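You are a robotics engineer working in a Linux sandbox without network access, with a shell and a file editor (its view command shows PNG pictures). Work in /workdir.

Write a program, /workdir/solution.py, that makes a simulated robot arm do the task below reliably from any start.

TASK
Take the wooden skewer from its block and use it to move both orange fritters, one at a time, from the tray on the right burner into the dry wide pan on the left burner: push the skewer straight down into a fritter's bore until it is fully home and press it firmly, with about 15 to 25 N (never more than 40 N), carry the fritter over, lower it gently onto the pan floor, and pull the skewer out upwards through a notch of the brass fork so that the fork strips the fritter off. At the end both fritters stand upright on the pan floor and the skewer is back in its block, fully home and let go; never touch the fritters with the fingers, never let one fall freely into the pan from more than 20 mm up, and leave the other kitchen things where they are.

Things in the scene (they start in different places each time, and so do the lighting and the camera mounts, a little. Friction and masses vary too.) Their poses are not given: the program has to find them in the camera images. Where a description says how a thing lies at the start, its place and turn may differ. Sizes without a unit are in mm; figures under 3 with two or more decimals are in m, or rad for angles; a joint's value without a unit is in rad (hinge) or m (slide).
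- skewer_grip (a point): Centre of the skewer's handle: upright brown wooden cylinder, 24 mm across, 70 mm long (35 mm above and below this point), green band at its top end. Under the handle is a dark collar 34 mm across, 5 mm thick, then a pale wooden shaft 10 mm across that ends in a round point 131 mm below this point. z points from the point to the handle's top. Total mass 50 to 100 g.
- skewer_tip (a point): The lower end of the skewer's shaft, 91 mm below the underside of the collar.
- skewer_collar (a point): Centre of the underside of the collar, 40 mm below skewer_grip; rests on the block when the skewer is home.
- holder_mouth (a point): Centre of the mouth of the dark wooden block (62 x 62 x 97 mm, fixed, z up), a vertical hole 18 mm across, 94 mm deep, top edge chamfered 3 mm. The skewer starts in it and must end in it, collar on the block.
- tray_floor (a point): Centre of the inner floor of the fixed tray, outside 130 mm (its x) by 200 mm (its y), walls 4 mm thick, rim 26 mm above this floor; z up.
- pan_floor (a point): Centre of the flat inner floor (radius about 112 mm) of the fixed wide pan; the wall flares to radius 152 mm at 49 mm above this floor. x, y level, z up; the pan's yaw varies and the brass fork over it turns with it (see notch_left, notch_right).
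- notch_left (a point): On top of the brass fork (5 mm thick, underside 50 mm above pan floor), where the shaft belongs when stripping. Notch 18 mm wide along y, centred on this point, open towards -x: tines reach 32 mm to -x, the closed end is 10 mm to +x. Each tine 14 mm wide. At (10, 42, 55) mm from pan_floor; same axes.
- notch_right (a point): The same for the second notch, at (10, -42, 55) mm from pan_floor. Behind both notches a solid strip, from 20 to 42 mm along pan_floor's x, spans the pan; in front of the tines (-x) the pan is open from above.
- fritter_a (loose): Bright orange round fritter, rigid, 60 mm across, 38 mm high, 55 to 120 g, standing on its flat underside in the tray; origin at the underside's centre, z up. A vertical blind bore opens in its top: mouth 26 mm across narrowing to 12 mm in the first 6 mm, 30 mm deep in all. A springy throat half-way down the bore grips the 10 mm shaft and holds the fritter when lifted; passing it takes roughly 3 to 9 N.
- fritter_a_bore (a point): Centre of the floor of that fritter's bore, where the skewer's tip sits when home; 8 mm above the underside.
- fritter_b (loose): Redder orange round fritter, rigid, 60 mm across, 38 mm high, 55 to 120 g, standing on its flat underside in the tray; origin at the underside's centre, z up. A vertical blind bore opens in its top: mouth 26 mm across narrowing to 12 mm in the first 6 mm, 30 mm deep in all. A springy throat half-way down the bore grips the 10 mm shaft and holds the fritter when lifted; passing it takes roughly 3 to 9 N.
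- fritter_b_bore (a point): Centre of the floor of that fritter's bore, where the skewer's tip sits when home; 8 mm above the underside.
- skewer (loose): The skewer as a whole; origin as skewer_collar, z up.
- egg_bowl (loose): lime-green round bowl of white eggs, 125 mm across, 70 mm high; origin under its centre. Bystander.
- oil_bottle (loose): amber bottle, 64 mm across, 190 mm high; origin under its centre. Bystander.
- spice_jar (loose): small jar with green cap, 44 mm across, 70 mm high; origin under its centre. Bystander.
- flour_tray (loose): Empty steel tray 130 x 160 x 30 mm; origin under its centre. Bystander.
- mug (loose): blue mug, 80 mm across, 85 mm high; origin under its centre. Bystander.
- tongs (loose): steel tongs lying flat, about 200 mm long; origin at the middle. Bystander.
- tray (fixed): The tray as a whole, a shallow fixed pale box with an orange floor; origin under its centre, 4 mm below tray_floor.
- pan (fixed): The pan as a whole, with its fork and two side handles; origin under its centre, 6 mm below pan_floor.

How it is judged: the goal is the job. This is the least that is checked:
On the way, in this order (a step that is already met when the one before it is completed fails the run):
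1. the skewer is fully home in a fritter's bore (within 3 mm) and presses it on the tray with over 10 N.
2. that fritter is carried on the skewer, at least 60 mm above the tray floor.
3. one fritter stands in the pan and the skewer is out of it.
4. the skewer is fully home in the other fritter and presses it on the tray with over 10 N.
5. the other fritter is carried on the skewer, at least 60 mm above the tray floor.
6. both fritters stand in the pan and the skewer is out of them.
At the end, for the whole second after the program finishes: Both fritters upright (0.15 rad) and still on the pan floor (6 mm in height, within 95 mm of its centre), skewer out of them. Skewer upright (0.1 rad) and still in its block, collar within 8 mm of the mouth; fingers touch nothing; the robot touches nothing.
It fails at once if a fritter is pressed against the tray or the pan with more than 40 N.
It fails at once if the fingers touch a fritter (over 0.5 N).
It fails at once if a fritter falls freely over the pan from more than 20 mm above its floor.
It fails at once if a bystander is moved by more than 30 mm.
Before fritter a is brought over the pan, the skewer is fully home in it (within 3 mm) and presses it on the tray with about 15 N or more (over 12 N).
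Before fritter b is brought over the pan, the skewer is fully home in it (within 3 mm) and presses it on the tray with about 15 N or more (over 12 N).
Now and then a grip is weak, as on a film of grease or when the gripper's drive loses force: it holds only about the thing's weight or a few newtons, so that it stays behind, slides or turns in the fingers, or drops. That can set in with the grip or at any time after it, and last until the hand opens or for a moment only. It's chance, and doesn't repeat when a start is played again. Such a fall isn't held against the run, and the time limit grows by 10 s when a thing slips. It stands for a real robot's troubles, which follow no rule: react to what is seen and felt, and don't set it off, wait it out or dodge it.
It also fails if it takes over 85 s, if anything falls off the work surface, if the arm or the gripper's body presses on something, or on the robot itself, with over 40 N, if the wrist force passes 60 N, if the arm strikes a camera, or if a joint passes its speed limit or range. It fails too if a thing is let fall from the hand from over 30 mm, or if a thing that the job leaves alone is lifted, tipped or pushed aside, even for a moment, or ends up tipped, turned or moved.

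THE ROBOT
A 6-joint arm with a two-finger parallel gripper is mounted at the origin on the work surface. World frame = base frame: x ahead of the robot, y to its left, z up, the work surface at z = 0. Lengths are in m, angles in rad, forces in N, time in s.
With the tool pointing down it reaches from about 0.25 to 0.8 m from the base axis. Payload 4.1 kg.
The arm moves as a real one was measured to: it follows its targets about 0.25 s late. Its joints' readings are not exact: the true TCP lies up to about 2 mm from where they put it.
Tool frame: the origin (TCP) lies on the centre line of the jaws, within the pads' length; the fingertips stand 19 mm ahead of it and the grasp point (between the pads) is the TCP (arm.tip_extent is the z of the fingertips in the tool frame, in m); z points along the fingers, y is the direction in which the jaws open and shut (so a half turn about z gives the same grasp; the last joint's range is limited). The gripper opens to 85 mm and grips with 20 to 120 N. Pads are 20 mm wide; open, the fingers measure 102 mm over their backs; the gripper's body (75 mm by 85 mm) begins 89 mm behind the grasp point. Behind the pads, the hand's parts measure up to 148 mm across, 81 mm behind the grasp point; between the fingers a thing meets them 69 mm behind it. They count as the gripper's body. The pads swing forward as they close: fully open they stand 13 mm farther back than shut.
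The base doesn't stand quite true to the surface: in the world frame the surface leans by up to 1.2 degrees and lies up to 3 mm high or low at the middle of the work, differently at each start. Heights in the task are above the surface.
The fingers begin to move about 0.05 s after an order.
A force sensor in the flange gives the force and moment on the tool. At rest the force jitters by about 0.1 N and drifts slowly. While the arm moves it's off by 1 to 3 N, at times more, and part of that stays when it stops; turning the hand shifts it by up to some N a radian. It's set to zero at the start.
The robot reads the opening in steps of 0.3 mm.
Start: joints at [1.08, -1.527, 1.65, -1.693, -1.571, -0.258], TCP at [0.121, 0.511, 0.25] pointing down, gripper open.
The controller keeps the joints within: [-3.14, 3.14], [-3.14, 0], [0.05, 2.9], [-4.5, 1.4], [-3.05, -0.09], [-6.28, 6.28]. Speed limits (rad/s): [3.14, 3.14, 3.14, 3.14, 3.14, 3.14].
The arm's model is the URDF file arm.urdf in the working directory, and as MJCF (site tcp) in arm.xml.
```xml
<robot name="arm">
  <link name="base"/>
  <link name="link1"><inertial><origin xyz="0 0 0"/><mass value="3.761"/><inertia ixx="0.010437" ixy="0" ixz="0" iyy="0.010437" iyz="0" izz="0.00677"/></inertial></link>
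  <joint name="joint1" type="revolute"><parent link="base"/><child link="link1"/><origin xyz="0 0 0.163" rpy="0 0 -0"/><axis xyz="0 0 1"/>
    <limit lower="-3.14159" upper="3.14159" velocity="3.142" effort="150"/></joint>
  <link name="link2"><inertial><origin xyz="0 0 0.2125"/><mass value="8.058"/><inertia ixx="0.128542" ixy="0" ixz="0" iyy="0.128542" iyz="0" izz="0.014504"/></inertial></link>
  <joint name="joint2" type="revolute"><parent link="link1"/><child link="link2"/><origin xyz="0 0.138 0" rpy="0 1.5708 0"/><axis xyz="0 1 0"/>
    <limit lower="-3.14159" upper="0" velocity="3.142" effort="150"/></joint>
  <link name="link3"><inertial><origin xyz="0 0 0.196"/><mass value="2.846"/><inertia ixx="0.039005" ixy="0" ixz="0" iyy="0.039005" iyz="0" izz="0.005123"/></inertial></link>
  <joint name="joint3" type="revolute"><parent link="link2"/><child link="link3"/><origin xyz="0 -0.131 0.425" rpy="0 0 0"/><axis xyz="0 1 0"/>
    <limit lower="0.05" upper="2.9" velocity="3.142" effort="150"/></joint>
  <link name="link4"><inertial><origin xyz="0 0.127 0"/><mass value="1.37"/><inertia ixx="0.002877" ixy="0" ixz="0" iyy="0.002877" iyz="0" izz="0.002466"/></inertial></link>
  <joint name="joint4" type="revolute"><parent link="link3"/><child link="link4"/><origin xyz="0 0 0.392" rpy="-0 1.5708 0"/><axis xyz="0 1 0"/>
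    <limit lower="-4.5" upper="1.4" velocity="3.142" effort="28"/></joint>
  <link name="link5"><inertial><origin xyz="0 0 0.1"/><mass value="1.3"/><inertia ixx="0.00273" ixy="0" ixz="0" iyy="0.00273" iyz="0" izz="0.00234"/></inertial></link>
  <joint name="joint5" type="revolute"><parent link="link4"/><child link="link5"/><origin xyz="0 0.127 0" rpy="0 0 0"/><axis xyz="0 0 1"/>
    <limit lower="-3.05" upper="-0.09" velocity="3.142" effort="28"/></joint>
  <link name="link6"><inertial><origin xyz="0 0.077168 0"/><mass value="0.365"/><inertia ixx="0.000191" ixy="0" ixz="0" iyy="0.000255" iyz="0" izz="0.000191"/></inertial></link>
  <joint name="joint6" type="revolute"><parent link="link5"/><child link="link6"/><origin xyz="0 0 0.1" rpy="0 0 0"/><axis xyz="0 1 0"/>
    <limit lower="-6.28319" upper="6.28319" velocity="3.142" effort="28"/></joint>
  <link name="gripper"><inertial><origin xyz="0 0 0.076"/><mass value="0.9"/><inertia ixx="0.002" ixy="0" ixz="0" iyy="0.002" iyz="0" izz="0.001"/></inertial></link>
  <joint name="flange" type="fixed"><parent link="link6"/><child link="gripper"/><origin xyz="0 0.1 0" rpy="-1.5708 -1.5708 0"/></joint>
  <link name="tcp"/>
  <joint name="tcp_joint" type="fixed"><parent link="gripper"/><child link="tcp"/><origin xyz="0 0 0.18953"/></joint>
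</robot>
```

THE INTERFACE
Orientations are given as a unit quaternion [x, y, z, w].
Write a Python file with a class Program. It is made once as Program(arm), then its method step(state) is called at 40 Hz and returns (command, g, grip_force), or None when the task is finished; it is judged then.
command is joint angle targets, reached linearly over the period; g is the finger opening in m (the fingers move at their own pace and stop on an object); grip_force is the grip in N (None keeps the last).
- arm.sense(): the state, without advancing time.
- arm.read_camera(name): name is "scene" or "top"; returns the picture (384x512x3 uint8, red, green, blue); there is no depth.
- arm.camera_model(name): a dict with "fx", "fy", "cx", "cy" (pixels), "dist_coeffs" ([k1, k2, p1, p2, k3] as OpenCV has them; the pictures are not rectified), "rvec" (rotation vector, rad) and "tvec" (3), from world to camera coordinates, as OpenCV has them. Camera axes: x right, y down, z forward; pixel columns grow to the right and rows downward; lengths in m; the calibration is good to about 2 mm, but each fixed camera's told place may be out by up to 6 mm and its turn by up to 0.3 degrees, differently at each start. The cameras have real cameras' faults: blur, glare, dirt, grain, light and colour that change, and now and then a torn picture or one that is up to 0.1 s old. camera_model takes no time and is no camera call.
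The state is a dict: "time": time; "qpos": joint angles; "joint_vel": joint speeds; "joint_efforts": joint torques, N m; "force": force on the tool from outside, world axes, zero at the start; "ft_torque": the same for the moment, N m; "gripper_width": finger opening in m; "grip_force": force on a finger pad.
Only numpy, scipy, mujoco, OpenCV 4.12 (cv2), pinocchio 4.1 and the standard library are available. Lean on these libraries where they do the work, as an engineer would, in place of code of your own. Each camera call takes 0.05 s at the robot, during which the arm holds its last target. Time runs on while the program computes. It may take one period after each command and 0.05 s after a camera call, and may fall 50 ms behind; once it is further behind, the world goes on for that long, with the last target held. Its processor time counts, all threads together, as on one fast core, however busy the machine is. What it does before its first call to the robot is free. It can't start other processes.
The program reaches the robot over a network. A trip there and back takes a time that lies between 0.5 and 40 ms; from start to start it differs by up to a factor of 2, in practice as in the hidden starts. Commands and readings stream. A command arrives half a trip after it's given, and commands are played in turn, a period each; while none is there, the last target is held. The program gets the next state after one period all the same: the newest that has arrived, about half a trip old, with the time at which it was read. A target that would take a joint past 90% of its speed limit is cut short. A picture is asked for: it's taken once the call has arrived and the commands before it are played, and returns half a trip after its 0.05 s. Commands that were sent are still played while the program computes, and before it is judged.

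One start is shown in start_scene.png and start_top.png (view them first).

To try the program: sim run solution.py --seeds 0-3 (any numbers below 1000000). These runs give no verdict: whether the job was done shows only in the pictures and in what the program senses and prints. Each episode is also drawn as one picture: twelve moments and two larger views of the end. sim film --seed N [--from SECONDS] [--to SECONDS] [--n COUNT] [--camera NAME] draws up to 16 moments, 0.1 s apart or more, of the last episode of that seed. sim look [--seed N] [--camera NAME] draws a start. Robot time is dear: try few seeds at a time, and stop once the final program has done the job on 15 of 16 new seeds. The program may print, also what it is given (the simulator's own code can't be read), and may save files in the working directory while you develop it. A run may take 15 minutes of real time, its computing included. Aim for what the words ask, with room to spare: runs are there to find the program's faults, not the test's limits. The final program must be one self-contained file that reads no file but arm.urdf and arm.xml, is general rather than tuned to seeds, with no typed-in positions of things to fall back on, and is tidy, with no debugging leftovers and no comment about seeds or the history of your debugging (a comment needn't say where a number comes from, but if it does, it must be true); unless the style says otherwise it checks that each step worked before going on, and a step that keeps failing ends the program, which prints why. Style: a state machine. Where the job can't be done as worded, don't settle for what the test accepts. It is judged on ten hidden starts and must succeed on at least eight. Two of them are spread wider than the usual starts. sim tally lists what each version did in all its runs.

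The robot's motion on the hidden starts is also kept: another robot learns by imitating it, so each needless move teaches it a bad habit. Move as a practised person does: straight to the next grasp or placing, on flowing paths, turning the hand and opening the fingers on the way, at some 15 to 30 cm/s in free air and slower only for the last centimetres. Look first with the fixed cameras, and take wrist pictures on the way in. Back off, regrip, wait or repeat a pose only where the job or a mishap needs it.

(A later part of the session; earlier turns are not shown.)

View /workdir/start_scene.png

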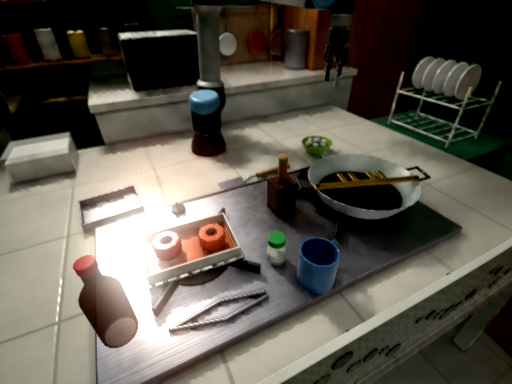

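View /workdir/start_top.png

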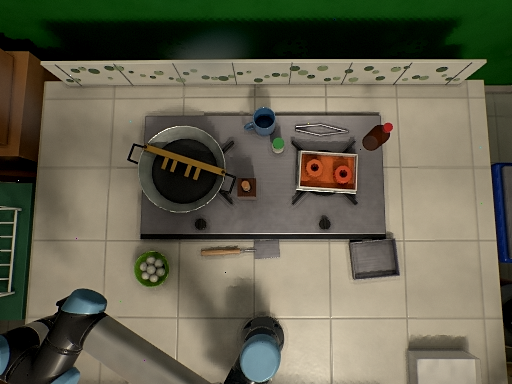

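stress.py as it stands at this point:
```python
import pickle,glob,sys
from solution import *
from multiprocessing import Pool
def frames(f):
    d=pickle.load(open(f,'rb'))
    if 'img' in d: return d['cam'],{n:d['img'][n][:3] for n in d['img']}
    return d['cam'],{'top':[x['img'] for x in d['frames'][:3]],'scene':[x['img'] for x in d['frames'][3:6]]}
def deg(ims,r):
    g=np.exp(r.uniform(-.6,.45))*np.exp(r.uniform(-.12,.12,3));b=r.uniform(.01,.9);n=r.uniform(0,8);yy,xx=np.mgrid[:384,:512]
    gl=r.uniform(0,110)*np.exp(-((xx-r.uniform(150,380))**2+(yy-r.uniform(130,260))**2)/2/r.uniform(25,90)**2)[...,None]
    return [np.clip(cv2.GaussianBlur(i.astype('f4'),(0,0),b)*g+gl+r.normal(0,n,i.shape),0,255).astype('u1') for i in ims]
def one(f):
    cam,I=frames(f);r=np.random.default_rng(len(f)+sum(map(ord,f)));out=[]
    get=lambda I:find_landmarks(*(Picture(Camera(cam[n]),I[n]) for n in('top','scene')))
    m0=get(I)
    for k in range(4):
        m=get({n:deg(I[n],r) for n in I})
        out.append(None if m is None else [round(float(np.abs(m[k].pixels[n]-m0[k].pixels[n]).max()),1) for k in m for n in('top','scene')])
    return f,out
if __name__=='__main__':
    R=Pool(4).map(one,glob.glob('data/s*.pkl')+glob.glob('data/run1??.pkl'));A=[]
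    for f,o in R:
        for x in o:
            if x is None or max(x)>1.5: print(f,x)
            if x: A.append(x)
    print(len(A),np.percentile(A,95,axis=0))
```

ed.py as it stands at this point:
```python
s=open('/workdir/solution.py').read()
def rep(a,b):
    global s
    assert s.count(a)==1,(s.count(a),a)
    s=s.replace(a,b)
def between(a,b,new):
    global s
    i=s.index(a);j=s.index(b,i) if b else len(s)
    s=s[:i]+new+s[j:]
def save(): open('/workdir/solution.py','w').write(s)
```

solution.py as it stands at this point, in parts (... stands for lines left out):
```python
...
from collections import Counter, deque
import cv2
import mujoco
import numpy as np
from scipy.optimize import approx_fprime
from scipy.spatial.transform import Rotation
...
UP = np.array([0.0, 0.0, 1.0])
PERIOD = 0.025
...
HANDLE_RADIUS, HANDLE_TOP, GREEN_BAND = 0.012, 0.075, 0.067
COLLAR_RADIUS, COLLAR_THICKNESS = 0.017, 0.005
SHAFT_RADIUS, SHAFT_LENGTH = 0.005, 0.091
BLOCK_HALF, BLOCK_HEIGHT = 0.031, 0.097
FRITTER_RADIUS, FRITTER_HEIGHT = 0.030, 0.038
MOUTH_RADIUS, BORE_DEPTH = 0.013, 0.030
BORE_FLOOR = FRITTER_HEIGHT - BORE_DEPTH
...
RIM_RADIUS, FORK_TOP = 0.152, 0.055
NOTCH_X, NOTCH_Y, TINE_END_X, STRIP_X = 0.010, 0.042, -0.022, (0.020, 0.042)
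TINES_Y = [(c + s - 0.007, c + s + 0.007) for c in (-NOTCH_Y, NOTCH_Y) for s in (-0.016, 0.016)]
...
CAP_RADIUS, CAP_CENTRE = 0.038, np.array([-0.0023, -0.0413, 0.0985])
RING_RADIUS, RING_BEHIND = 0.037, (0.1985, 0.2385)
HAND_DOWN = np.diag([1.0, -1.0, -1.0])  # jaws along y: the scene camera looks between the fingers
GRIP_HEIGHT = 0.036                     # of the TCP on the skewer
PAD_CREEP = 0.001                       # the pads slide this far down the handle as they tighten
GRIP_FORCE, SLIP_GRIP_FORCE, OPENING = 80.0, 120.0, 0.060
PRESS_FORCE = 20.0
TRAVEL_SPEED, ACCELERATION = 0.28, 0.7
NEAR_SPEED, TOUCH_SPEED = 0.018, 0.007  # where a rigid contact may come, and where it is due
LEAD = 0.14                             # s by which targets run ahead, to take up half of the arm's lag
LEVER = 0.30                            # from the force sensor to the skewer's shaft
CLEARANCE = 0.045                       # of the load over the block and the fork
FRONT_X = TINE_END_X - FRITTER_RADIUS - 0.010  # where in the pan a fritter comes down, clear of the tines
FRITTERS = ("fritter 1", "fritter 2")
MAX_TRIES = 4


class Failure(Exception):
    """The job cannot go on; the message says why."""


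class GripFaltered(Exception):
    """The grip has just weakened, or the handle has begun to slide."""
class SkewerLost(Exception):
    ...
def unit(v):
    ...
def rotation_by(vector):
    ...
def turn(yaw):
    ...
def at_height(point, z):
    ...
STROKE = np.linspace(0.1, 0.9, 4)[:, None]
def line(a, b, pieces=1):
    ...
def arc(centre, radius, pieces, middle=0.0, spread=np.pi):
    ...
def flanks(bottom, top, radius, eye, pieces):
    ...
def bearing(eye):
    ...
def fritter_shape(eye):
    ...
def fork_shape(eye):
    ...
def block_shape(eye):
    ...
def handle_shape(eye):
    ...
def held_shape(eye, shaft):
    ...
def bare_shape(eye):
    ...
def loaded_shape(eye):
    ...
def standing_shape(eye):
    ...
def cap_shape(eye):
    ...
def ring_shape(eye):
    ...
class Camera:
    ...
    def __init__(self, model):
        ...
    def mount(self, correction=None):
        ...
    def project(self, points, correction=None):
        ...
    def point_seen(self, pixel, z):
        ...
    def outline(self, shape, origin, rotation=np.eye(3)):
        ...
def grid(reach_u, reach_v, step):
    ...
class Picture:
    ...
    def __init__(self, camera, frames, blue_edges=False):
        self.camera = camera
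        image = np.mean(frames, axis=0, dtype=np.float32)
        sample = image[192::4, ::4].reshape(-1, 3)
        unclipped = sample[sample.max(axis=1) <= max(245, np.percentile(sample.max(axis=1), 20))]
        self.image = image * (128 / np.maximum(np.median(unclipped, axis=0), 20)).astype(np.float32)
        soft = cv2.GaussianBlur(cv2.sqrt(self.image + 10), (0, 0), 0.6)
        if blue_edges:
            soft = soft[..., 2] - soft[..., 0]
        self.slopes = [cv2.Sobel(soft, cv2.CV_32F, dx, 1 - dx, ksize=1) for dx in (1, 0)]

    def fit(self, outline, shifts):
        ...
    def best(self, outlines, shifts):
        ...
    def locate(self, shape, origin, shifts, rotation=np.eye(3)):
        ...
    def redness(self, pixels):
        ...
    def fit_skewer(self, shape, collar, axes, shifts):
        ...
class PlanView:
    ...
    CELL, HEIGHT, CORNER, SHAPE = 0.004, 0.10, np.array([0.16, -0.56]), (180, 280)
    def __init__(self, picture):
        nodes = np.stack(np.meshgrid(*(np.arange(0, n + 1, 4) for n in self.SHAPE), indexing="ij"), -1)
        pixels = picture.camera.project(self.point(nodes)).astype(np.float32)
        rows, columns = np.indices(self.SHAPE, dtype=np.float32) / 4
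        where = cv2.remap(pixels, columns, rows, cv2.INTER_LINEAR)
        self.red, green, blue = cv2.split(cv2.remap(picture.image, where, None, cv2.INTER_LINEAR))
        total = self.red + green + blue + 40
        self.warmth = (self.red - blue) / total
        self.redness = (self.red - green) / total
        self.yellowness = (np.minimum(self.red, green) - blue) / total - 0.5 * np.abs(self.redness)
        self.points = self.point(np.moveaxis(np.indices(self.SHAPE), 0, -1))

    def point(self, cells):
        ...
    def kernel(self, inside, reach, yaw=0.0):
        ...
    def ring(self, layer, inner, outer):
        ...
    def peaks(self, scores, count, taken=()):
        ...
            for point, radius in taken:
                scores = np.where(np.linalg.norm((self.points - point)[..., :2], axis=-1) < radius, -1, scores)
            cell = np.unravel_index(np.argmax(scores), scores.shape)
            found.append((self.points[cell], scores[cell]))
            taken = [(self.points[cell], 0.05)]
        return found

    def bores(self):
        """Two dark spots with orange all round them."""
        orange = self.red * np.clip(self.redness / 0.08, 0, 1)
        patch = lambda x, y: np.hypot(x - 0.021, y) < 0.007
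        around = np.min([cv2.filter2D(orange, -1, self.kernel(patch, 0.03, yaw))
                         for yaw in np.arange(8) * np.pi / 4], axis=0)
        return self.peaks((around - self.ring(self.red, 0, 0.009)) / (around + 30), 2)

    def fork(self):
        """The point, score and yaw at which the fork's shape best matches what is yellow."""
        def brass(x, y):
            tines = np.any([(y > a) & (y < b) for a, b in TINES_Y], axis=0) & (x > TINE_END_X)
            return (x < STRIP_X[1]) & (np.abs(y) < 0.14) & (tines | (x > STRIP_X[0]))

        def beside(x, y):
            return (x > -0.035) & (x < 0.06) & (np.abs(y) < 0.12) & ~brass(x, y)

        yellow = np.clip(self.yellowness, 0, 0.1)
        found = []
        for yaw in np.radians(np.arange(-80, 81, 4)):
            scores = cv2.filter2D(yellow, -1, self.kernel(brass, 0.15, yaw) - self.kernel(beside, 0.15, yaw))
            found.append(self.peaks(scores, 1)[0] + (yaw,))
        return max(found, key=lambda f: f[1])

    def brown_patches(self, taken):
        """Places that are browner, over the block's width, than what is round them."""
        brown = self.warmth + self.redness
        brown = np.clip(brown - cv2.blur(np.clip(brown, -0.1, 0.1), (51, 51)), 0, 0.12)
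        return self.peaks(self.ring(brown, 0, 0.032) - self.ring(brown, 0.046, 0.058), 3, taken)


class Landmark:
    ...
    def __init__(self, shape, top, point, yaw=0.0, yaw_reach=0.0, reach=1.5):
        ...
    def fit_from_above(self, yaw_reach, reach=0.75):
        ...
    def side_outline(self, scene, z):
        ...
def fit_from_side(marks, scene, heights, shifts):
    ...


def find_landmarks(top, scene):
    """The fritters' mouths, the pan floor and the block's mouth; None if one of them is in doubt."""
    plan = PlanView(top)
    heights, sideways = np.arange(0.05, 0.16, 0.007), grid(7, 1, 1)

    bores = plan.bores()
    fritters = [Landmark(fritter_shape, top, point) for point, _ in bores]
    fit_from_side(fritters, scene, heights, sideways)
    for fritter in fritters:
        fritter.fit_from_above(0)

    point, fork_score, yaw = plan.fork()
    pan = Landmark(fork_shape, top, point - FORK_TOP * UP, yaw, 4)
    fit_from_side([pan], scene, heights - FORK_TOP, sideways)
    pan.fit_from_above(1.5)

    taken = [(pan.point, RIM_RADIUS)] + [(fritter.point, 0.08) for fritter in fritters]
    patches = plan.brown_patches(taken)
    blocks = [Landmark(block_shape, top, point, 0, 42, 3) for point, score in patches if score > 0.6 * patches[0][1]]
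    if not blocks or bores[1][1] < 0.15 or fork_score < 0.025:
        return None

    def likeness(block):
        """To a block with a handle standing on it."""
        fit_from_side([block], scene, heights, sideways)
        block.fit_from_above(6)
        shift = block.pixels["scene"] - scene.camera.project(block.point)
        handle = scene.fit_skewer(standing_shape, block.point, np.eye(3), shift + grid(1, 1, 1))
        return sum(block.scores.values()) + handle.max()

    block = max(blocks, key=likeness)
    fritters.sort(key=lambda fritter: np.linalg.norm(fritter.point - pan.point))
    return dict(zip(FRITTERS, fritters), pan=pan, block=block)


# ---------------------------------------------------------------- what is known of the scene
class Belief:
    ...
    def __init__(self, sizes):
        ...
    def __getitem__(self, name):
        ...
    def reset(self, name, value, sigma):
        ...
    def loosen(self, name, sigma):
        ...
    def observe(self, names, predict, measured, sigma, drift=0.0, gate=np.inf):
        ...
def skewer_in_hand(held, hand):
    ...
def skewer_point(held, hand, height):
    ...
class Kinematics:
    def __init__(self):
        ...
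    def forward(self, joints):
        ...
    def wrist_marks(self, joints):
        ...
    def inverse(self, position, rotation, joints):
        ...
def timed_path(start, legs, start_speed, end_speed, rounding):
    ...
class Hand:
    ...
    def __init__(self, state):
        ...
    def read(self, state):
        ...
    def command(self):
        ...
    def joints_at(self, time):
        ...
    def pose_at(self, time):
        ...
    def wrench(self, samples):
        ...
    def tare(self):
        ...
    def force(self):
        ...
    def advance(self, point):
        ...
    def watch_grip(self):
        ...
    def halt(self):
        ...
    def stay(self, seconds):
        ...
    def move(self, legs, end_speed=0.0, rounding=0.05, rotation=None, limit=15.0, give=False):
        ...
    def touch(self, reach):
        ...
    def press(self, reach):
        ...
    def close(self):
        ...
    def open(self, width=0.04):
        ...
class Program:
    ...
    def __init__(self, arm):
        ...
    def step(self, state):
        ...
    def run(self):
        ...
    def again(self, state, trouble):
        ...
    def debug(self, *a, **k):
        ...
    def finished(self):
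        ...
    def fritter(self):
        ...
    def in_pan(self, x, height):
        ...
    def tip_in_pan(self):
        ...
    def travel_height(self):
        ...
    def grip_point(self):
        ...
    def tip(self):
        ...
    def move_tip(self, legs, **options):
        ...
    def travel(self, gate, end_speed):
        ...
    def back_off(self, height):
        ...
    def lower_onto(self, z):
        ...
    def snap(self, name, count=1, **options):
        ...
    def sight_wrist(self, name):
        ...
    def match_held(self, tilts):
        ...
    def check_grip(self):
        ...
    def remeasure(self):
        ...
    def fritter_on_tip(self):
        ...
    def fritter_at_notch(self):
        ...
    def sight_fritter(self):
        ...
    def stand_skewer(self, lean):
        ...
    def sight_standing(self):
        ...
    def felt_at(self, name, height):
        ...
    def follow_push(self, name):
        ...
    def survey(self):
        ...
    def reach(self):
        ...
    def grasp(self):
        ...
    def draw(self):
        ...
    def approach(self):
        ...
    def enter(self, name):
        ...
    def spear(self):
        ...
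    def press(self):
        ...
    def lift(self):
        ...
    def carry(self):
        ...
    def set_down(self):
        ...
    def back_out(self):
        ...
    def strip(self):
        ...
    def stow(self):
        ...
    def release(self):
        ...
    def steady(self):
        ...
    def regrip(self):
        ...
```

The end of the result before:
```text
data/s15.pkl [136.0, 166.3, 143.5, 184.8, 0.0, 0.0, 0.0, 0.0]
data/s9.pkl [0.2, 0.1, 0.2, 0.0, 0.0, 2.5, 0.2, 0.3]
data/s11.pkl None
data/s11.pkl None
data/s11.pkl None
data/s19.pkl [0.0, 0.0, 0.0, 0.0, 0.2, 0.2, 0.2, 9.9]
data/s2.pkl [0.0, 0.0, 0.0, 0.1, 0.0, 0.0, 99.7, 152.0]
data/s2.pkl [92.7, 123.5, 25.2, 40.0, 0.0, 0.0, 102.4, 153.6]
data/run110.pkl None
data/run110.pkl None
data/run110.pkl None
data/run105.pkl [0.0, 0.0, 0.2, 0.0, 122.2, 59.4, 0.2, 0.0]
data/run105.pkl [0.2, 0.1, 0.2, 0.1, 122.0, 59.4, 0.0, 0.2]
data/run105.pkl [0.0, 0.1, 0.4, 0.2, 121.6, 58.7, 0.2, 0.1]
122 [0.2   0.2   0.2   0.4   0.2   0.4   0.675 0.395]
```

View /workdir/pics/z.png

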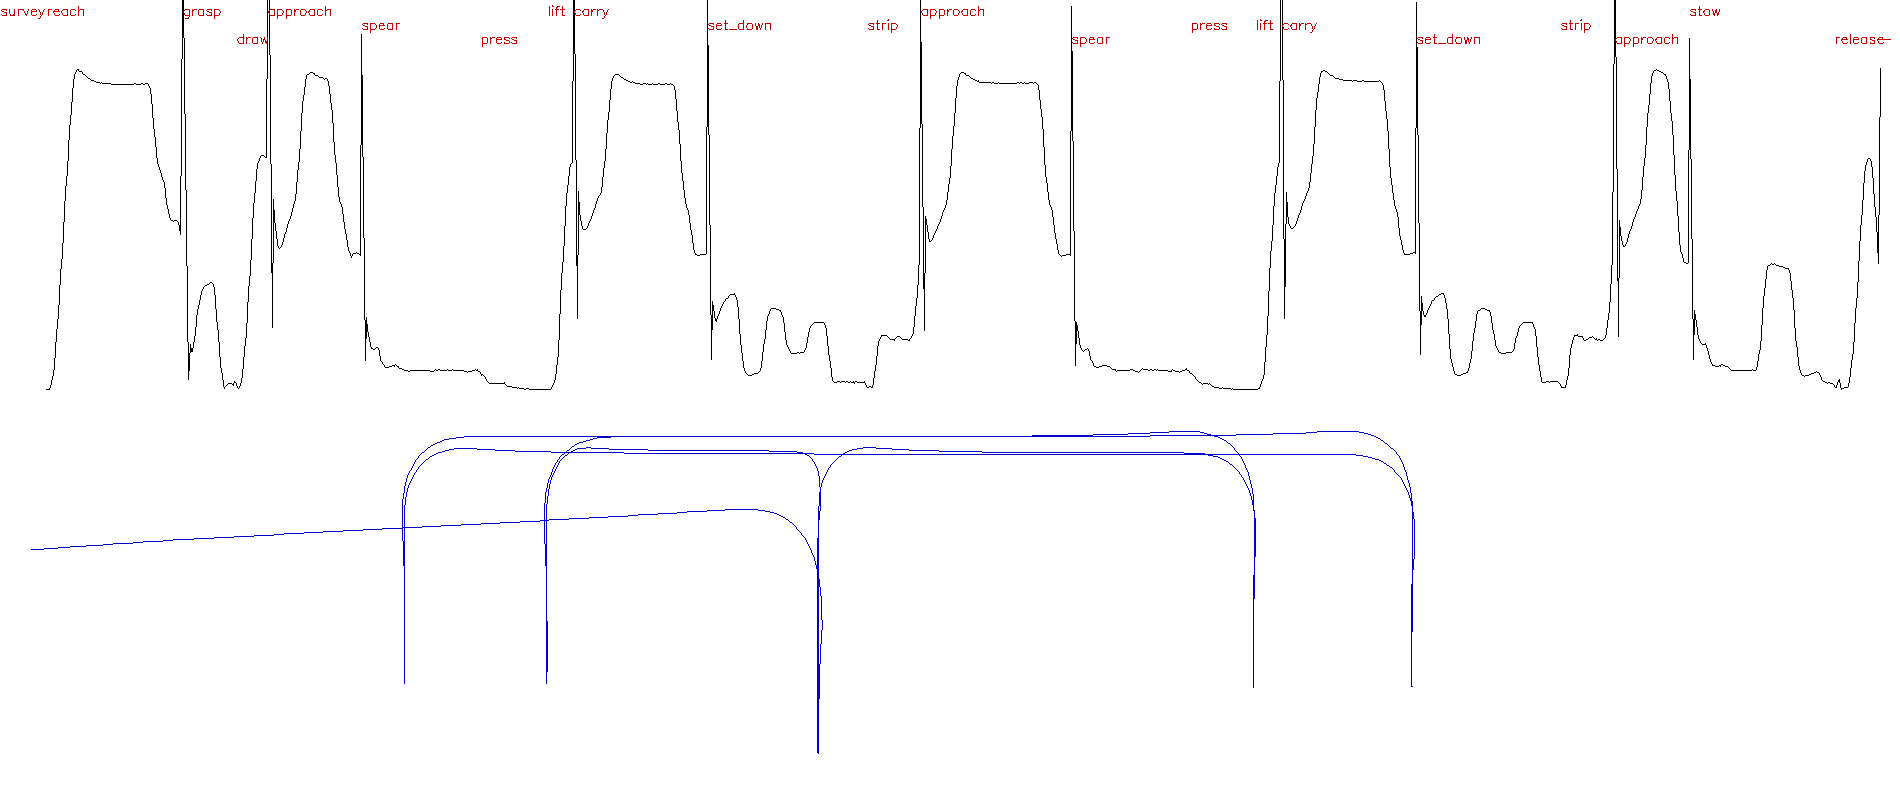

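```bash
cd /workdir; cat > st2.py <<'E'
from stress import *
rows=[]
for f,ks in (('data/s15.pkl',0),('data/s11.pkl',0),('data/s2.pkl',0),('data/run110.pkl',0),('data/run105.pkl',0)):
    cam,I=frames(f);r=np.random.default_rng(len(f)+sum(map(ord,f)));row=[]
    for k in range(5):
        J=I if k==0 else {n:deg(I[n],r) for n in I}
        P=Picture(Camera(cam['top']),J['top']);pv=PlanView(P);b=pv.bores();fk=pv.fork()
        bp=pv.brown_patches([(fk[0],.152)]+[(p,.08) for p,_ in b])
        g=lambda L:' '.join('(%d,%d)%.3f'%(p[0]*1e3,p[1]*1e3,s) for p,s in L)
        print(f,k,g(b),'| fork',g([fk[:2]]),'|',g(bp))
        row.append(np.clip(P.image[60:300,70:450,::-1],0,255).astype('u1'))
    rows.append(np.hstack(row))
cv2.imwrite('pics/z.png',np.vstack(rows))
E
python st2.py
```

View /workdir/pics/z.png

```text
data/s15.pkl 0 (572,-196)0.560 (560,-292)0.540 | fork (596,244)0.078 | (444,16)0.119 (740,-400)0.088 (320,171)0.049
data/s15.pkl 1 (556,-292)0.439 (572,-196)0.419 | fork (592,244)0.071 | (444,16)0.118 (744,-404)0.088 (320,171)0.053
data/s15.pkl 2 (616,279)0.437 (576,203)0.286 | fork (596,244)0.076 | (444,16)0.116 (740,-400)0.097 (524,-304)0.070
data/s15.pkl 3 (572,-196)0.497 (556,-292)0.483 | fork (592,244)0.073 | (444,16)0.119 (744,-404)0.086 (316,171)0.052
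data/s15.pkl 4 (572,-196)0.481 (556,-292)0.447 | fork (592,244)0.072 | (444,16)0.119 (740,-400)0.105 (316,167)0.050
data/s11.pkl 0 (556,-184)0.401 (504,-260)0.400 | fork (552,223)0.053 | (576,-4)0.107 (700,-408)0.093 (664,-372)0.052
data/s11.pkl 1 (692,-412)-0.095 (476,-268)-0.303 | fork (552,223)0.040 | (576,0)0.085 (568,-164)0.060 (512,-152)0.035
data/s11.pkl 2 (504,-260)0.383 (556,-184)0.383 | fork (548,223)0.055 | (576,-4)0.101 (700,-408)0.092 (664,-372)0.051
data/s11.pkl 3 (504,-264)0.095 (696,-412)-0.107 | fork (548,223)0.069 | (576,-4)0.111 (516,-148)0.067 (568,-160)0.061
data/s11.pkl 4 (692,-412)-0.155 (540,183)-0.190 | fork (548,223)0.048 | (576,-4)0.089 (568,-164)0.065 (480,-260)0.057
data/s2.pkl 0 (584,-180)0.618 (552,-268)0.586 | fork (636,179)0.076 | (584,-48)0.109 (696,-388)0.094 (732,-424)0.074
data/s2.pkl 1 (584,-180)0.446 (552,-264)0.412 | fork (636,179)0.071 | (584,-48)0.109 (696,-388)0.094 (728,-428)0.074
data/s2.pkl 2 (584,-180)0.471 (552,-268)0.442 | fork (636,183)0.075 | (584,-48)0.105 (696,-388)0.091 (732,-424)0.074
data/s2.pkl 3 (632,140)0.349 (584,-180)0.333 | fork (636,183)0.070 | (584,-44)0.089 (700,-392)0.088 (736,-428)0.063
data/s2.pkl 4 (552,-264)0.423 (584,-180)0.404 | fork (636,183)0.046 | (700,-392)0.090 (736,-428)0.064 (588,-48)0.056
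data/run110.pkl 0 (504,-176)0.492 (520,-268)0.373 | fork (596,227)0.082 | (472,0)0.119 (704,-412)0.104 (716,-16)0.058
data/run110.pkl 1 (504,-172)0.149 (600,268)-0.102 | fork (592,227)0.078 | (476,0)0.115 (704,-412)0.099 (352,-204)0.053
data/run110.pkl 2 (504,-176)0.463 (520,-264)0.209 | fork (592,227)0.071 | (472,0)0.119 (700,-412)0.101 (244,155)0.049
data/run110.pkl 3 (504,-176)0.298 (512,-228)-0.040 | fork (592,227)0.075 | (700,-412)0.102 (476,0)0.088 (244,151)0.046
data/run110.pkl 4 (504,-176)0.342 (596,311)0.119 | fork (596,227)0.074 | (476,0)0.115 (704,-412)0.100 (560,-256)0.068
data/run105.pkl 0 (552,-200)0.564 (548,-292)0.548 | fork (596,260)0.058 | (432,55)0.118 (704,-384)0.090 (740,-420)0.073
data/run105.pkl 1 (552,-200)0.517 (548,-292)0.491 | fork (596,260)0.058 | (432,55)0.117 (724,-404)0.090 (688,-368)0.061
data/run105.pkl 2 (548,-292)0.539 (552,-200)0.528 | fork (168,272)0.028 | (704,-384)0.089 (740,-420)0.073 (432,55)0.065
data/run105.pkl 3 (548,-292)0.488 (552,-200)0.481 | fork (168,272)0.027 | (432,55)0.116 (728,-408)0.089 (692,-372)0.083
data/run105.pkl 4 (548,-292)0.396 (552,-200)0.350 | fork (168,275)0.032 | (432,55)0.112 (700,-380)0.092 (736,-416)0.080
```

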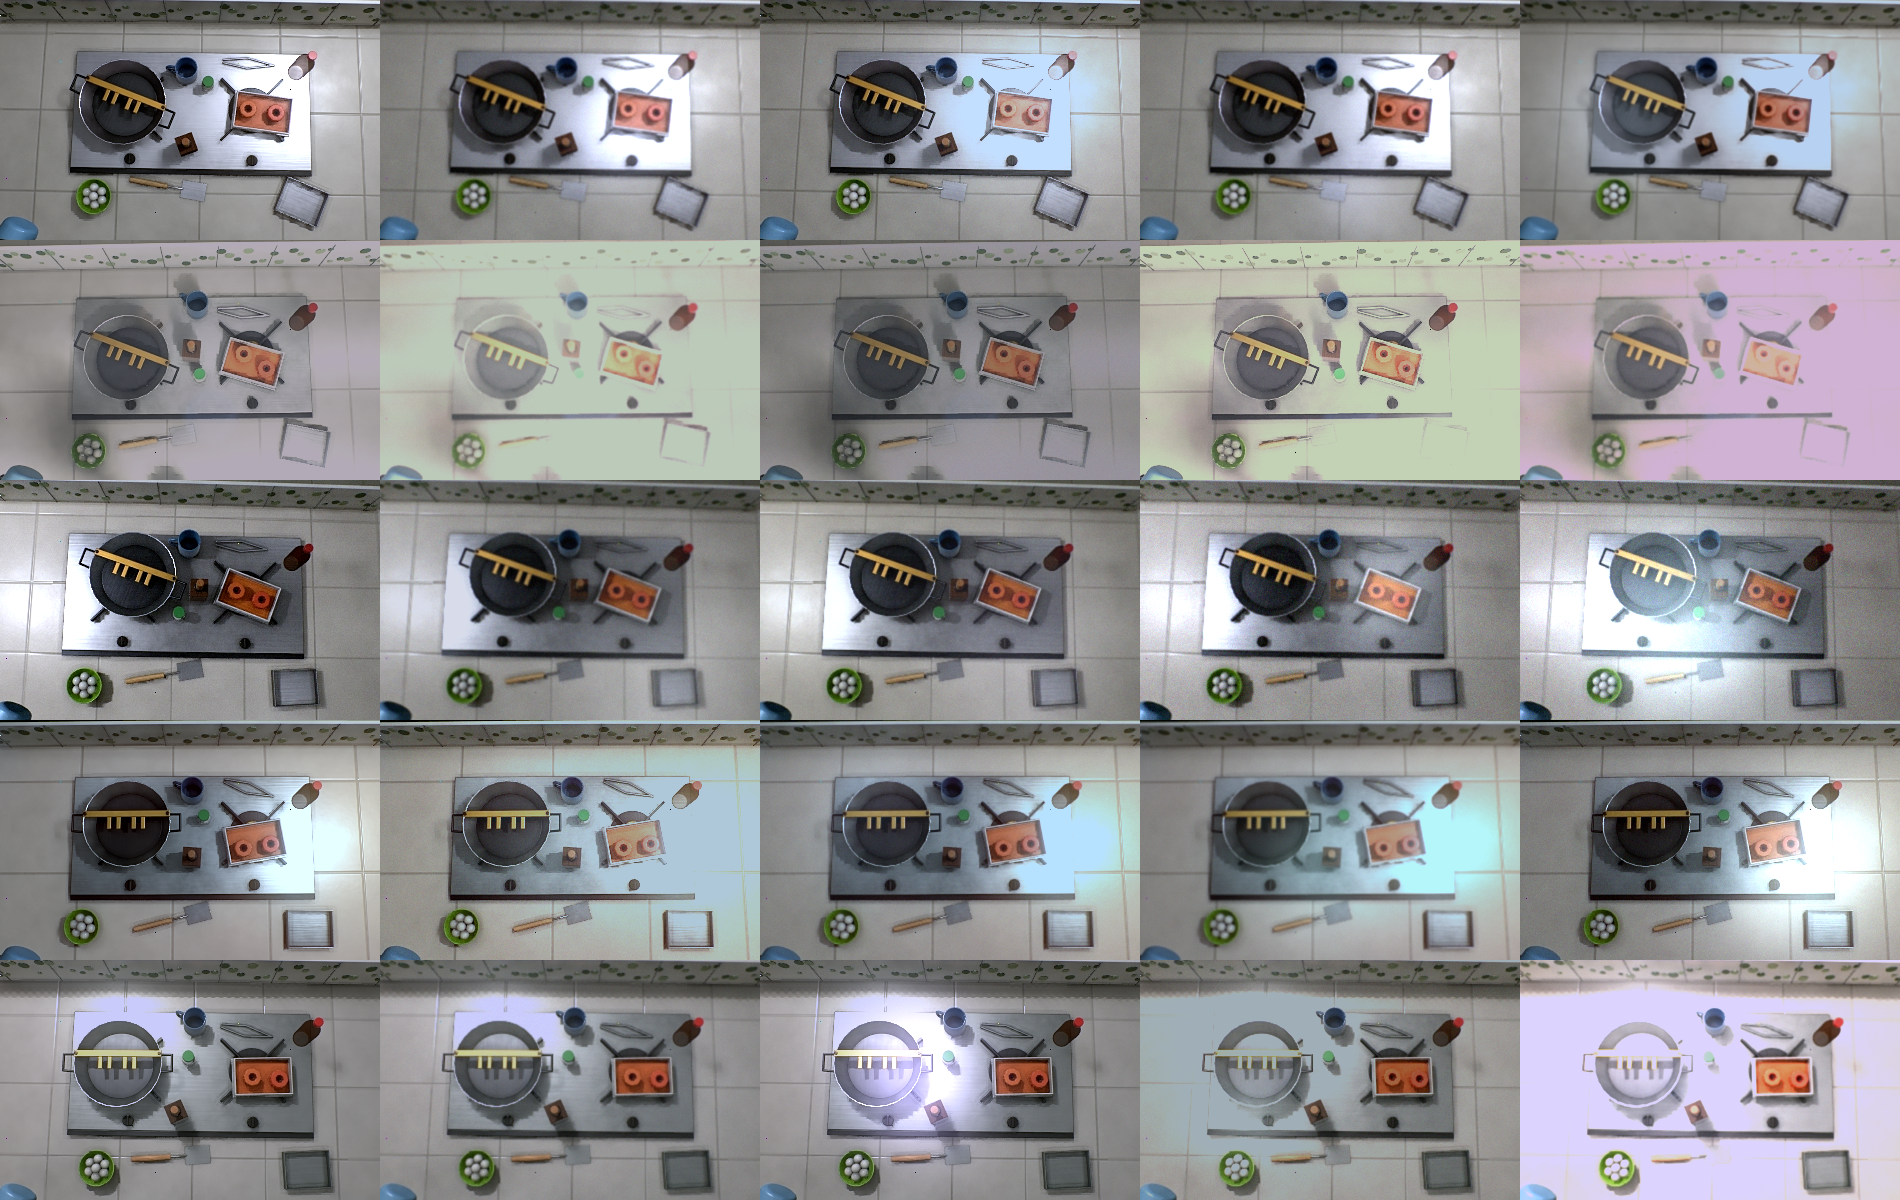

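```bash
cd /workdir; python - <<'E'
from ed import *
rep('''        self.image = image * (128 / np.maximum(np.median(unclipped, axis=0), 20)).astype(np.float32)
''','''        gains = (128 / np.maximum(np.median(unclipped, axis=0), 20)).astype(np.float32)
        self.image = np.minimum(image * gains, 255 * gains.min())  # burnt-out parts stay white
''')
rep('''        self.red, green, blue = cv2.split(cv2.remap(picture.image, where, None, cv2.INTER_LINEAR))
        total = self.red + green + blue + 40
        self.warmth = (self.red - blue) / total
        self.redness = (self.red - green) / total
        self.yellowness = (np.minimum(self.red, green) - blue) / total - 0.5 * np.abs(self.redness)
''','''        red, green, blue = cv2.split(cv2.remap(picture.image, where, None, cv2.INTER_LINEAR))
        total = red + green + blue + 40
        self.brightness = np.log(2 * red + green + 40)
        self.brownness = (2 * red - green - blue) / total
        self.yellowness = (np.minimum(red, green) - blue - 0.5 * np.abs(red - green)) / total
''')
between("    def bores(self","    def fork(self",'''    def bores(self, taken):
        """Small spots that are darker than everything round them, amid orange."""
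        patch = lambda x, y: np.hypot(x - 0.021, y) < 0.007
        around = np.min([cv2.filter2D(self.brightness, -1, self.kernel(patch, 0.03, yaw))
                         for yaw in np.arange(8) * np.pi / 4], axis=0)
        orange = self.ring(np.clip(self.brownness / 0.12, 0, 1), 0.015, 0.045)
        return self.peaks((around - self.ring(self.brightness, 0, 0.009)) * orange ** 2, 2, taken)

''')
rep("best matches what is yellow","best matches what is yellow and bright")
rep("yellow = np.clip(self.yellowness, 0, 0.1)","yellow = np.clip(self.yellowness, 0, 0.1) + 0.12 * np.clip(self.brightness - cv2.blur(self.brightness, (13, 13)), -0.2, 0.2)")
rep('''        brown = self.warmth + self.redness
        brown = np.clip(brown - cv2.blur(np.clip(brown, -0.1, 0.1), (51, 51)), 0, 0.12)
''','''        brown = np.clip(self.brownness - cv2.blur(np.clip(self.brownness, -0.1, 0.1), (51, 51)), 0, 0.1)
''')
between("    bores = plan.bores()","    def likeness",'''    point, fork_score, yaw = plan.fork()
    taken = [(point, RIM_RADIUS)]
    bores = plan.bores(taken)
    taken += [(bore, 0.08) for bore, _ in bores]
    patches = plan.brown_patches(taken)
    if fork_score < 0.03 or bores[1][1] < 0.05 or patches[0][1] < 0.02:
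        return None

    fritters = [Landmark(fritter_shape, top, bore) for bore, _ in bores]
    fit_from_side(fritters, scene, heights, sideways)
    for fritter in fritters:
        fritter.fit_from_above(0)

    pan = Landmark(fork_shape, top, point - FORK_TOP * UP, yaw, 4)
    fit_from_side([pan], scene, heights - FORK_TOP, sideways)
    pan.fit_from_above(1.5)

    blocks = [Landmark(block_shape, top, patch, 0, 42, 3) for patch, score in patches if score > 0.4 * patches[0][1]]

''')
rep("return sum(block.scores.values()) + handle.max()","LOG.append((block.point, block.scores['top'], block.scores['scene'], handle.max()))\n        return sum(block.scores.values()) + 2 * handle.max()")
rep("MAX_TRIES = 4\n","MAX_TRIES = 4\nLOG = []\n")
save()
E
sed -i 's/b=pv.bores();fk=pv.fork()/fk=pv.fork();b=pv.bores([(fk[0],.152)])/' st2.py
cat >> st2.py <<'E'
for f in ('data/s2.pkl','data/s19.pkl'):
    cam,I=frames(f);r=np.random.default_rng(len(f)+sum(map(ord,f)))
    for k in range(5):
        J=I if k==0 else {n:deg(I[n],r) for n in I};LOG.clear();find_landmarks(*(Picture(Camera(cam[n]),J[n]) for n in('top','scene')))
        print(f,[((p*1e3).astype(int).tolist(),'%.1f %.1f %.1f'%(a,b,c)) for p,a,b,c in LOG])
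E
python st2.py; python stress.py
```

```text
data/s15.pkl 0 (572,-196)0.996 (560,-292)0.896 | fork (592,244)0.112 | (444,16)0.100 (744,-404)0.073 (320,171)0.042
data/s15.pkl 1 (560,-292)0.622 (572,-196)0.602 | fork (592,244)0.106 | (444,16)0.099 (744,-404)0.077 (320,171)0.046
data/s15.pkl 2 (572,-196)0.437 (560,-292)0.320 | fork (592,244)0.111 | (444,16)0.095 (744,-404)0.057 (316,167)0.045
data/s15.pkl 3 (572,-196)0.840 (560,-292)0.754 | fork (592,244)0.108 | (444,16)0.099 (744,-404)0.075 (316,171)0.045
data/s15.pkl 4 (572,-196)0.811 (560,-292)0.702 | fork (592,244)0.108 | (444,16)0.100 (740,-400)0.072 (316,171)0.043
data/s11.pkl 0 (504,-260)0.541 (556,-184)0.540 | fork (552,223)0.087 | (576,-4)0.094 (700,-408)0.076 (664,-372)0.052
data/s11.pkl 1 (504,-260)0.216 (556,-184)0.115 | fork (552,223)0.066 | (680,-388)0.079 (576,-4)0.073 (716,-424)0.058
data/s11.pkl 2 (556,-184)0.536 (504,-260)0.535 | fork (548,223)0.088 | (576,-4)0.091 (700,-408)0.076 (664,-372)0.050
data/s11.pkl 3 (504,-260)0.328 (556,-184)0.321 | fork (552,223)0.102 | (576,0)0.094 (680,-388)0.079 (716,-424)0.055
data/s11.pkl 4 (504,-260)0.052 (712,-400)0.024 | fork (548,223)0.096 | (576,0)0.083 (568,-168)0.050 (808,16)0.033
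data/s2.pkl 0 (584,-180)1.262 (552,-264)1.136 | fork (636,183)0.113 | (584,-48)0.091 (696,-388)0.078 (732,-424)0.062
data/s2.pkl 1 (584,-180)0.692 (552,-264)0.590 | fork (636,183)0.109 | (584,-48)0.091 (696,-388)0.079 (728,-428)0.062
data/s2.pkl 2 (584,-180)0.736 (552,-264)0.641 | fork (636,183)0.113 | (584,-48)0.089 (696,-388)0.076 (732,-424)0.062
data/s2.pkl 3 (584,-180)0.412 (552,-264)0.370 | fork (636,183)0.108 | (584,-44)0.076 (696,-388)0.074 (732,-424)0.060
data/s2.pkl 4 (552,-264)0.562 (584,-180)0.525 | fork (636,183)0.081 | (696,-388)0.075 (732,-424)0.059 (588,-48)0.053
data/run110.pkl 0 (504,-176)0.801 (520,-268)0.338 | fork (592,223)0.117 | (472,0)0.099 (704,-412)0.090 (716,-16)0.051
data/run110.pkl 1 (504,-176)0.540 (520,-268)0.083 | fork (592,227)0.114 | (704,-412)0.092 (476,0)0.089 (244,155)0.042
data/run110.pkl 2 (504,-176)0.733 (520,-268)0.285 | fork (592,223)0.109 | (472,0)0.099 (704,-412)0.090 (244,155)0.042
data/run110.pkl 3 (504,-176)0.460 (520,-268)0.138 | fork (592,223)0.111 | (704,-416)0.089 (476,0)0.073 (240,155)0.040
data/run110.pkl 4 (504,-176)0.430 (520,-268)0.104 | fork (592,223)0.112 | (476,0)0.098 (704,-412)0.086 (356,207)0.042
data/run105.pkl 0 (552,-200)1.050 (548,-288)0.912 | fork (600,260)0.088 | (432,55)0.099 (700,-380)0.077 (736,-416)0.066
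data/run105.pkl 1 (552,-200)0.897 (548,-288)0.742 | fork (600,260)0.089 | (432,55)0.098 (704,-384)0.075 (740,-420)0.062
data/run105.pkl 2 (552,-200)0.917 (548,-288)0.878 | fork (600,260)0.044 | (700,-380)0.077 (736,-416)0.067 (432,55)0.060
data/run105.pkl 3 (552,-200)0.874 (548,-288)0.803 | fork (592,260)0.031 | (432,55)0.096 (700,-380)0.076 (736,-416)0.067
data/run105.pkl 4 (552,-200)0.610 (548,-288)0.601 | fork (172,352)0.029 | (432,55)0.090 (700,-380)0.078 (736,-416)0.066
data/s2.pkl [([585, -49, 119], '1.9 1.6 2.3'), ([697, -390, 127], '2.4 1.5 1.2'), ([700, -392, 141], '2.1 1.4 0.9')]
data/s2.pkl [([585, -49, 119], '1.4 1.2 1.8'), ([700, -393, 127], '1.8 1.2 1.4'), ([712, -396, 147], '1.6 1.2 1.5')]
data/s2.pkl [([585, -49, 119], '1.4 1.1 1.7'), ([698, -391, 127], '1.9 1.2 1.0'), ([712, -396, 147], '1.7 1.1 1.4')]
data/s2.pkl [([586, -50, 119], '1.3 1.2 1.8'), ([699, -392, 127], '1.9 1.3 1.2'), ([712, -396, 147], '1.7 1.2 1.6')]
data/s2.pkl [([697, -390, 127], '2.0 1.4 1.3'), ([712, -396, 147], '1.8 1.3 1.7'), ([584, -50, 119], '1.2 1.5 2.0')]
data/s19.pkl [([511, -22, 119], '2.4 1.9 2.6'), ([698, -384, 127], '2.3 1.2 1.1'), ([709, -388, 147], '1.9 1.3 1.4')]
data/s19.pkl [([511, -22, 119], '2.3 1.6 1.7'), ([698, -384, 127], '2.3 0.9 0.7'), ([709, -388, 147], '1.9 0.9 0.7')]
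data/s19.pkl [([511, -22, 119], '1.9 1.7 2.0'), ([698, -384, 127], '2.2 1.1 0.9'), ([709, -388, 147], '1.9 1.1 1.0')]
data/s19.pkl [([506, -22, 147], '2.3 1.4 1.2'), ([698, -384, 127], '2.3 1.1 1.0'), ([707, -392, 147], '1.9 1.1 1.1')]
data/s19.pkl [([511, -22, 119], '2.1 1.4 2.1'), ([698, -384, 127], '2.3 1.2 1.5'), ([709, -388, 147], '1.9 1.1 1.4')]
data/s6.pkl [0.0, 0.6, 0.0, 0.2, 0.0, 0.2, 106.0, 140.0]
data/s9.pkl [0.2, 0.1, 0.2, 0.0, 0.0, 2.9, 0.7, 0.2]
data/s9.pkl [0.0, 0.3, 0.0, 0.0, 0.0, 2.9, 0.0, 0.2]
data/s9.pkl [0.0, 0.1, 0.0, 0.0, 0.2, 11.5, 114.4, 163.9]
data/s1.pkl [0.1, 0.0, 0.0, 0.1, 0.2, 4.8, 0.1, 0.1]
data/s11.pkl None
data/s19.pkl [0.2, 10.1, 0.0, 10.8, 0.0, 0.0, 0.0, 0.2]
data/s19.pkl [0.0, 0.0, 0.0, 0.0, 0.2, 0.2, 0.2, 9.9]
data/run105.pkl None
126 [0.2   0.2   0.2   0.4   0.2   0.4   0.675 0.4  ]
```

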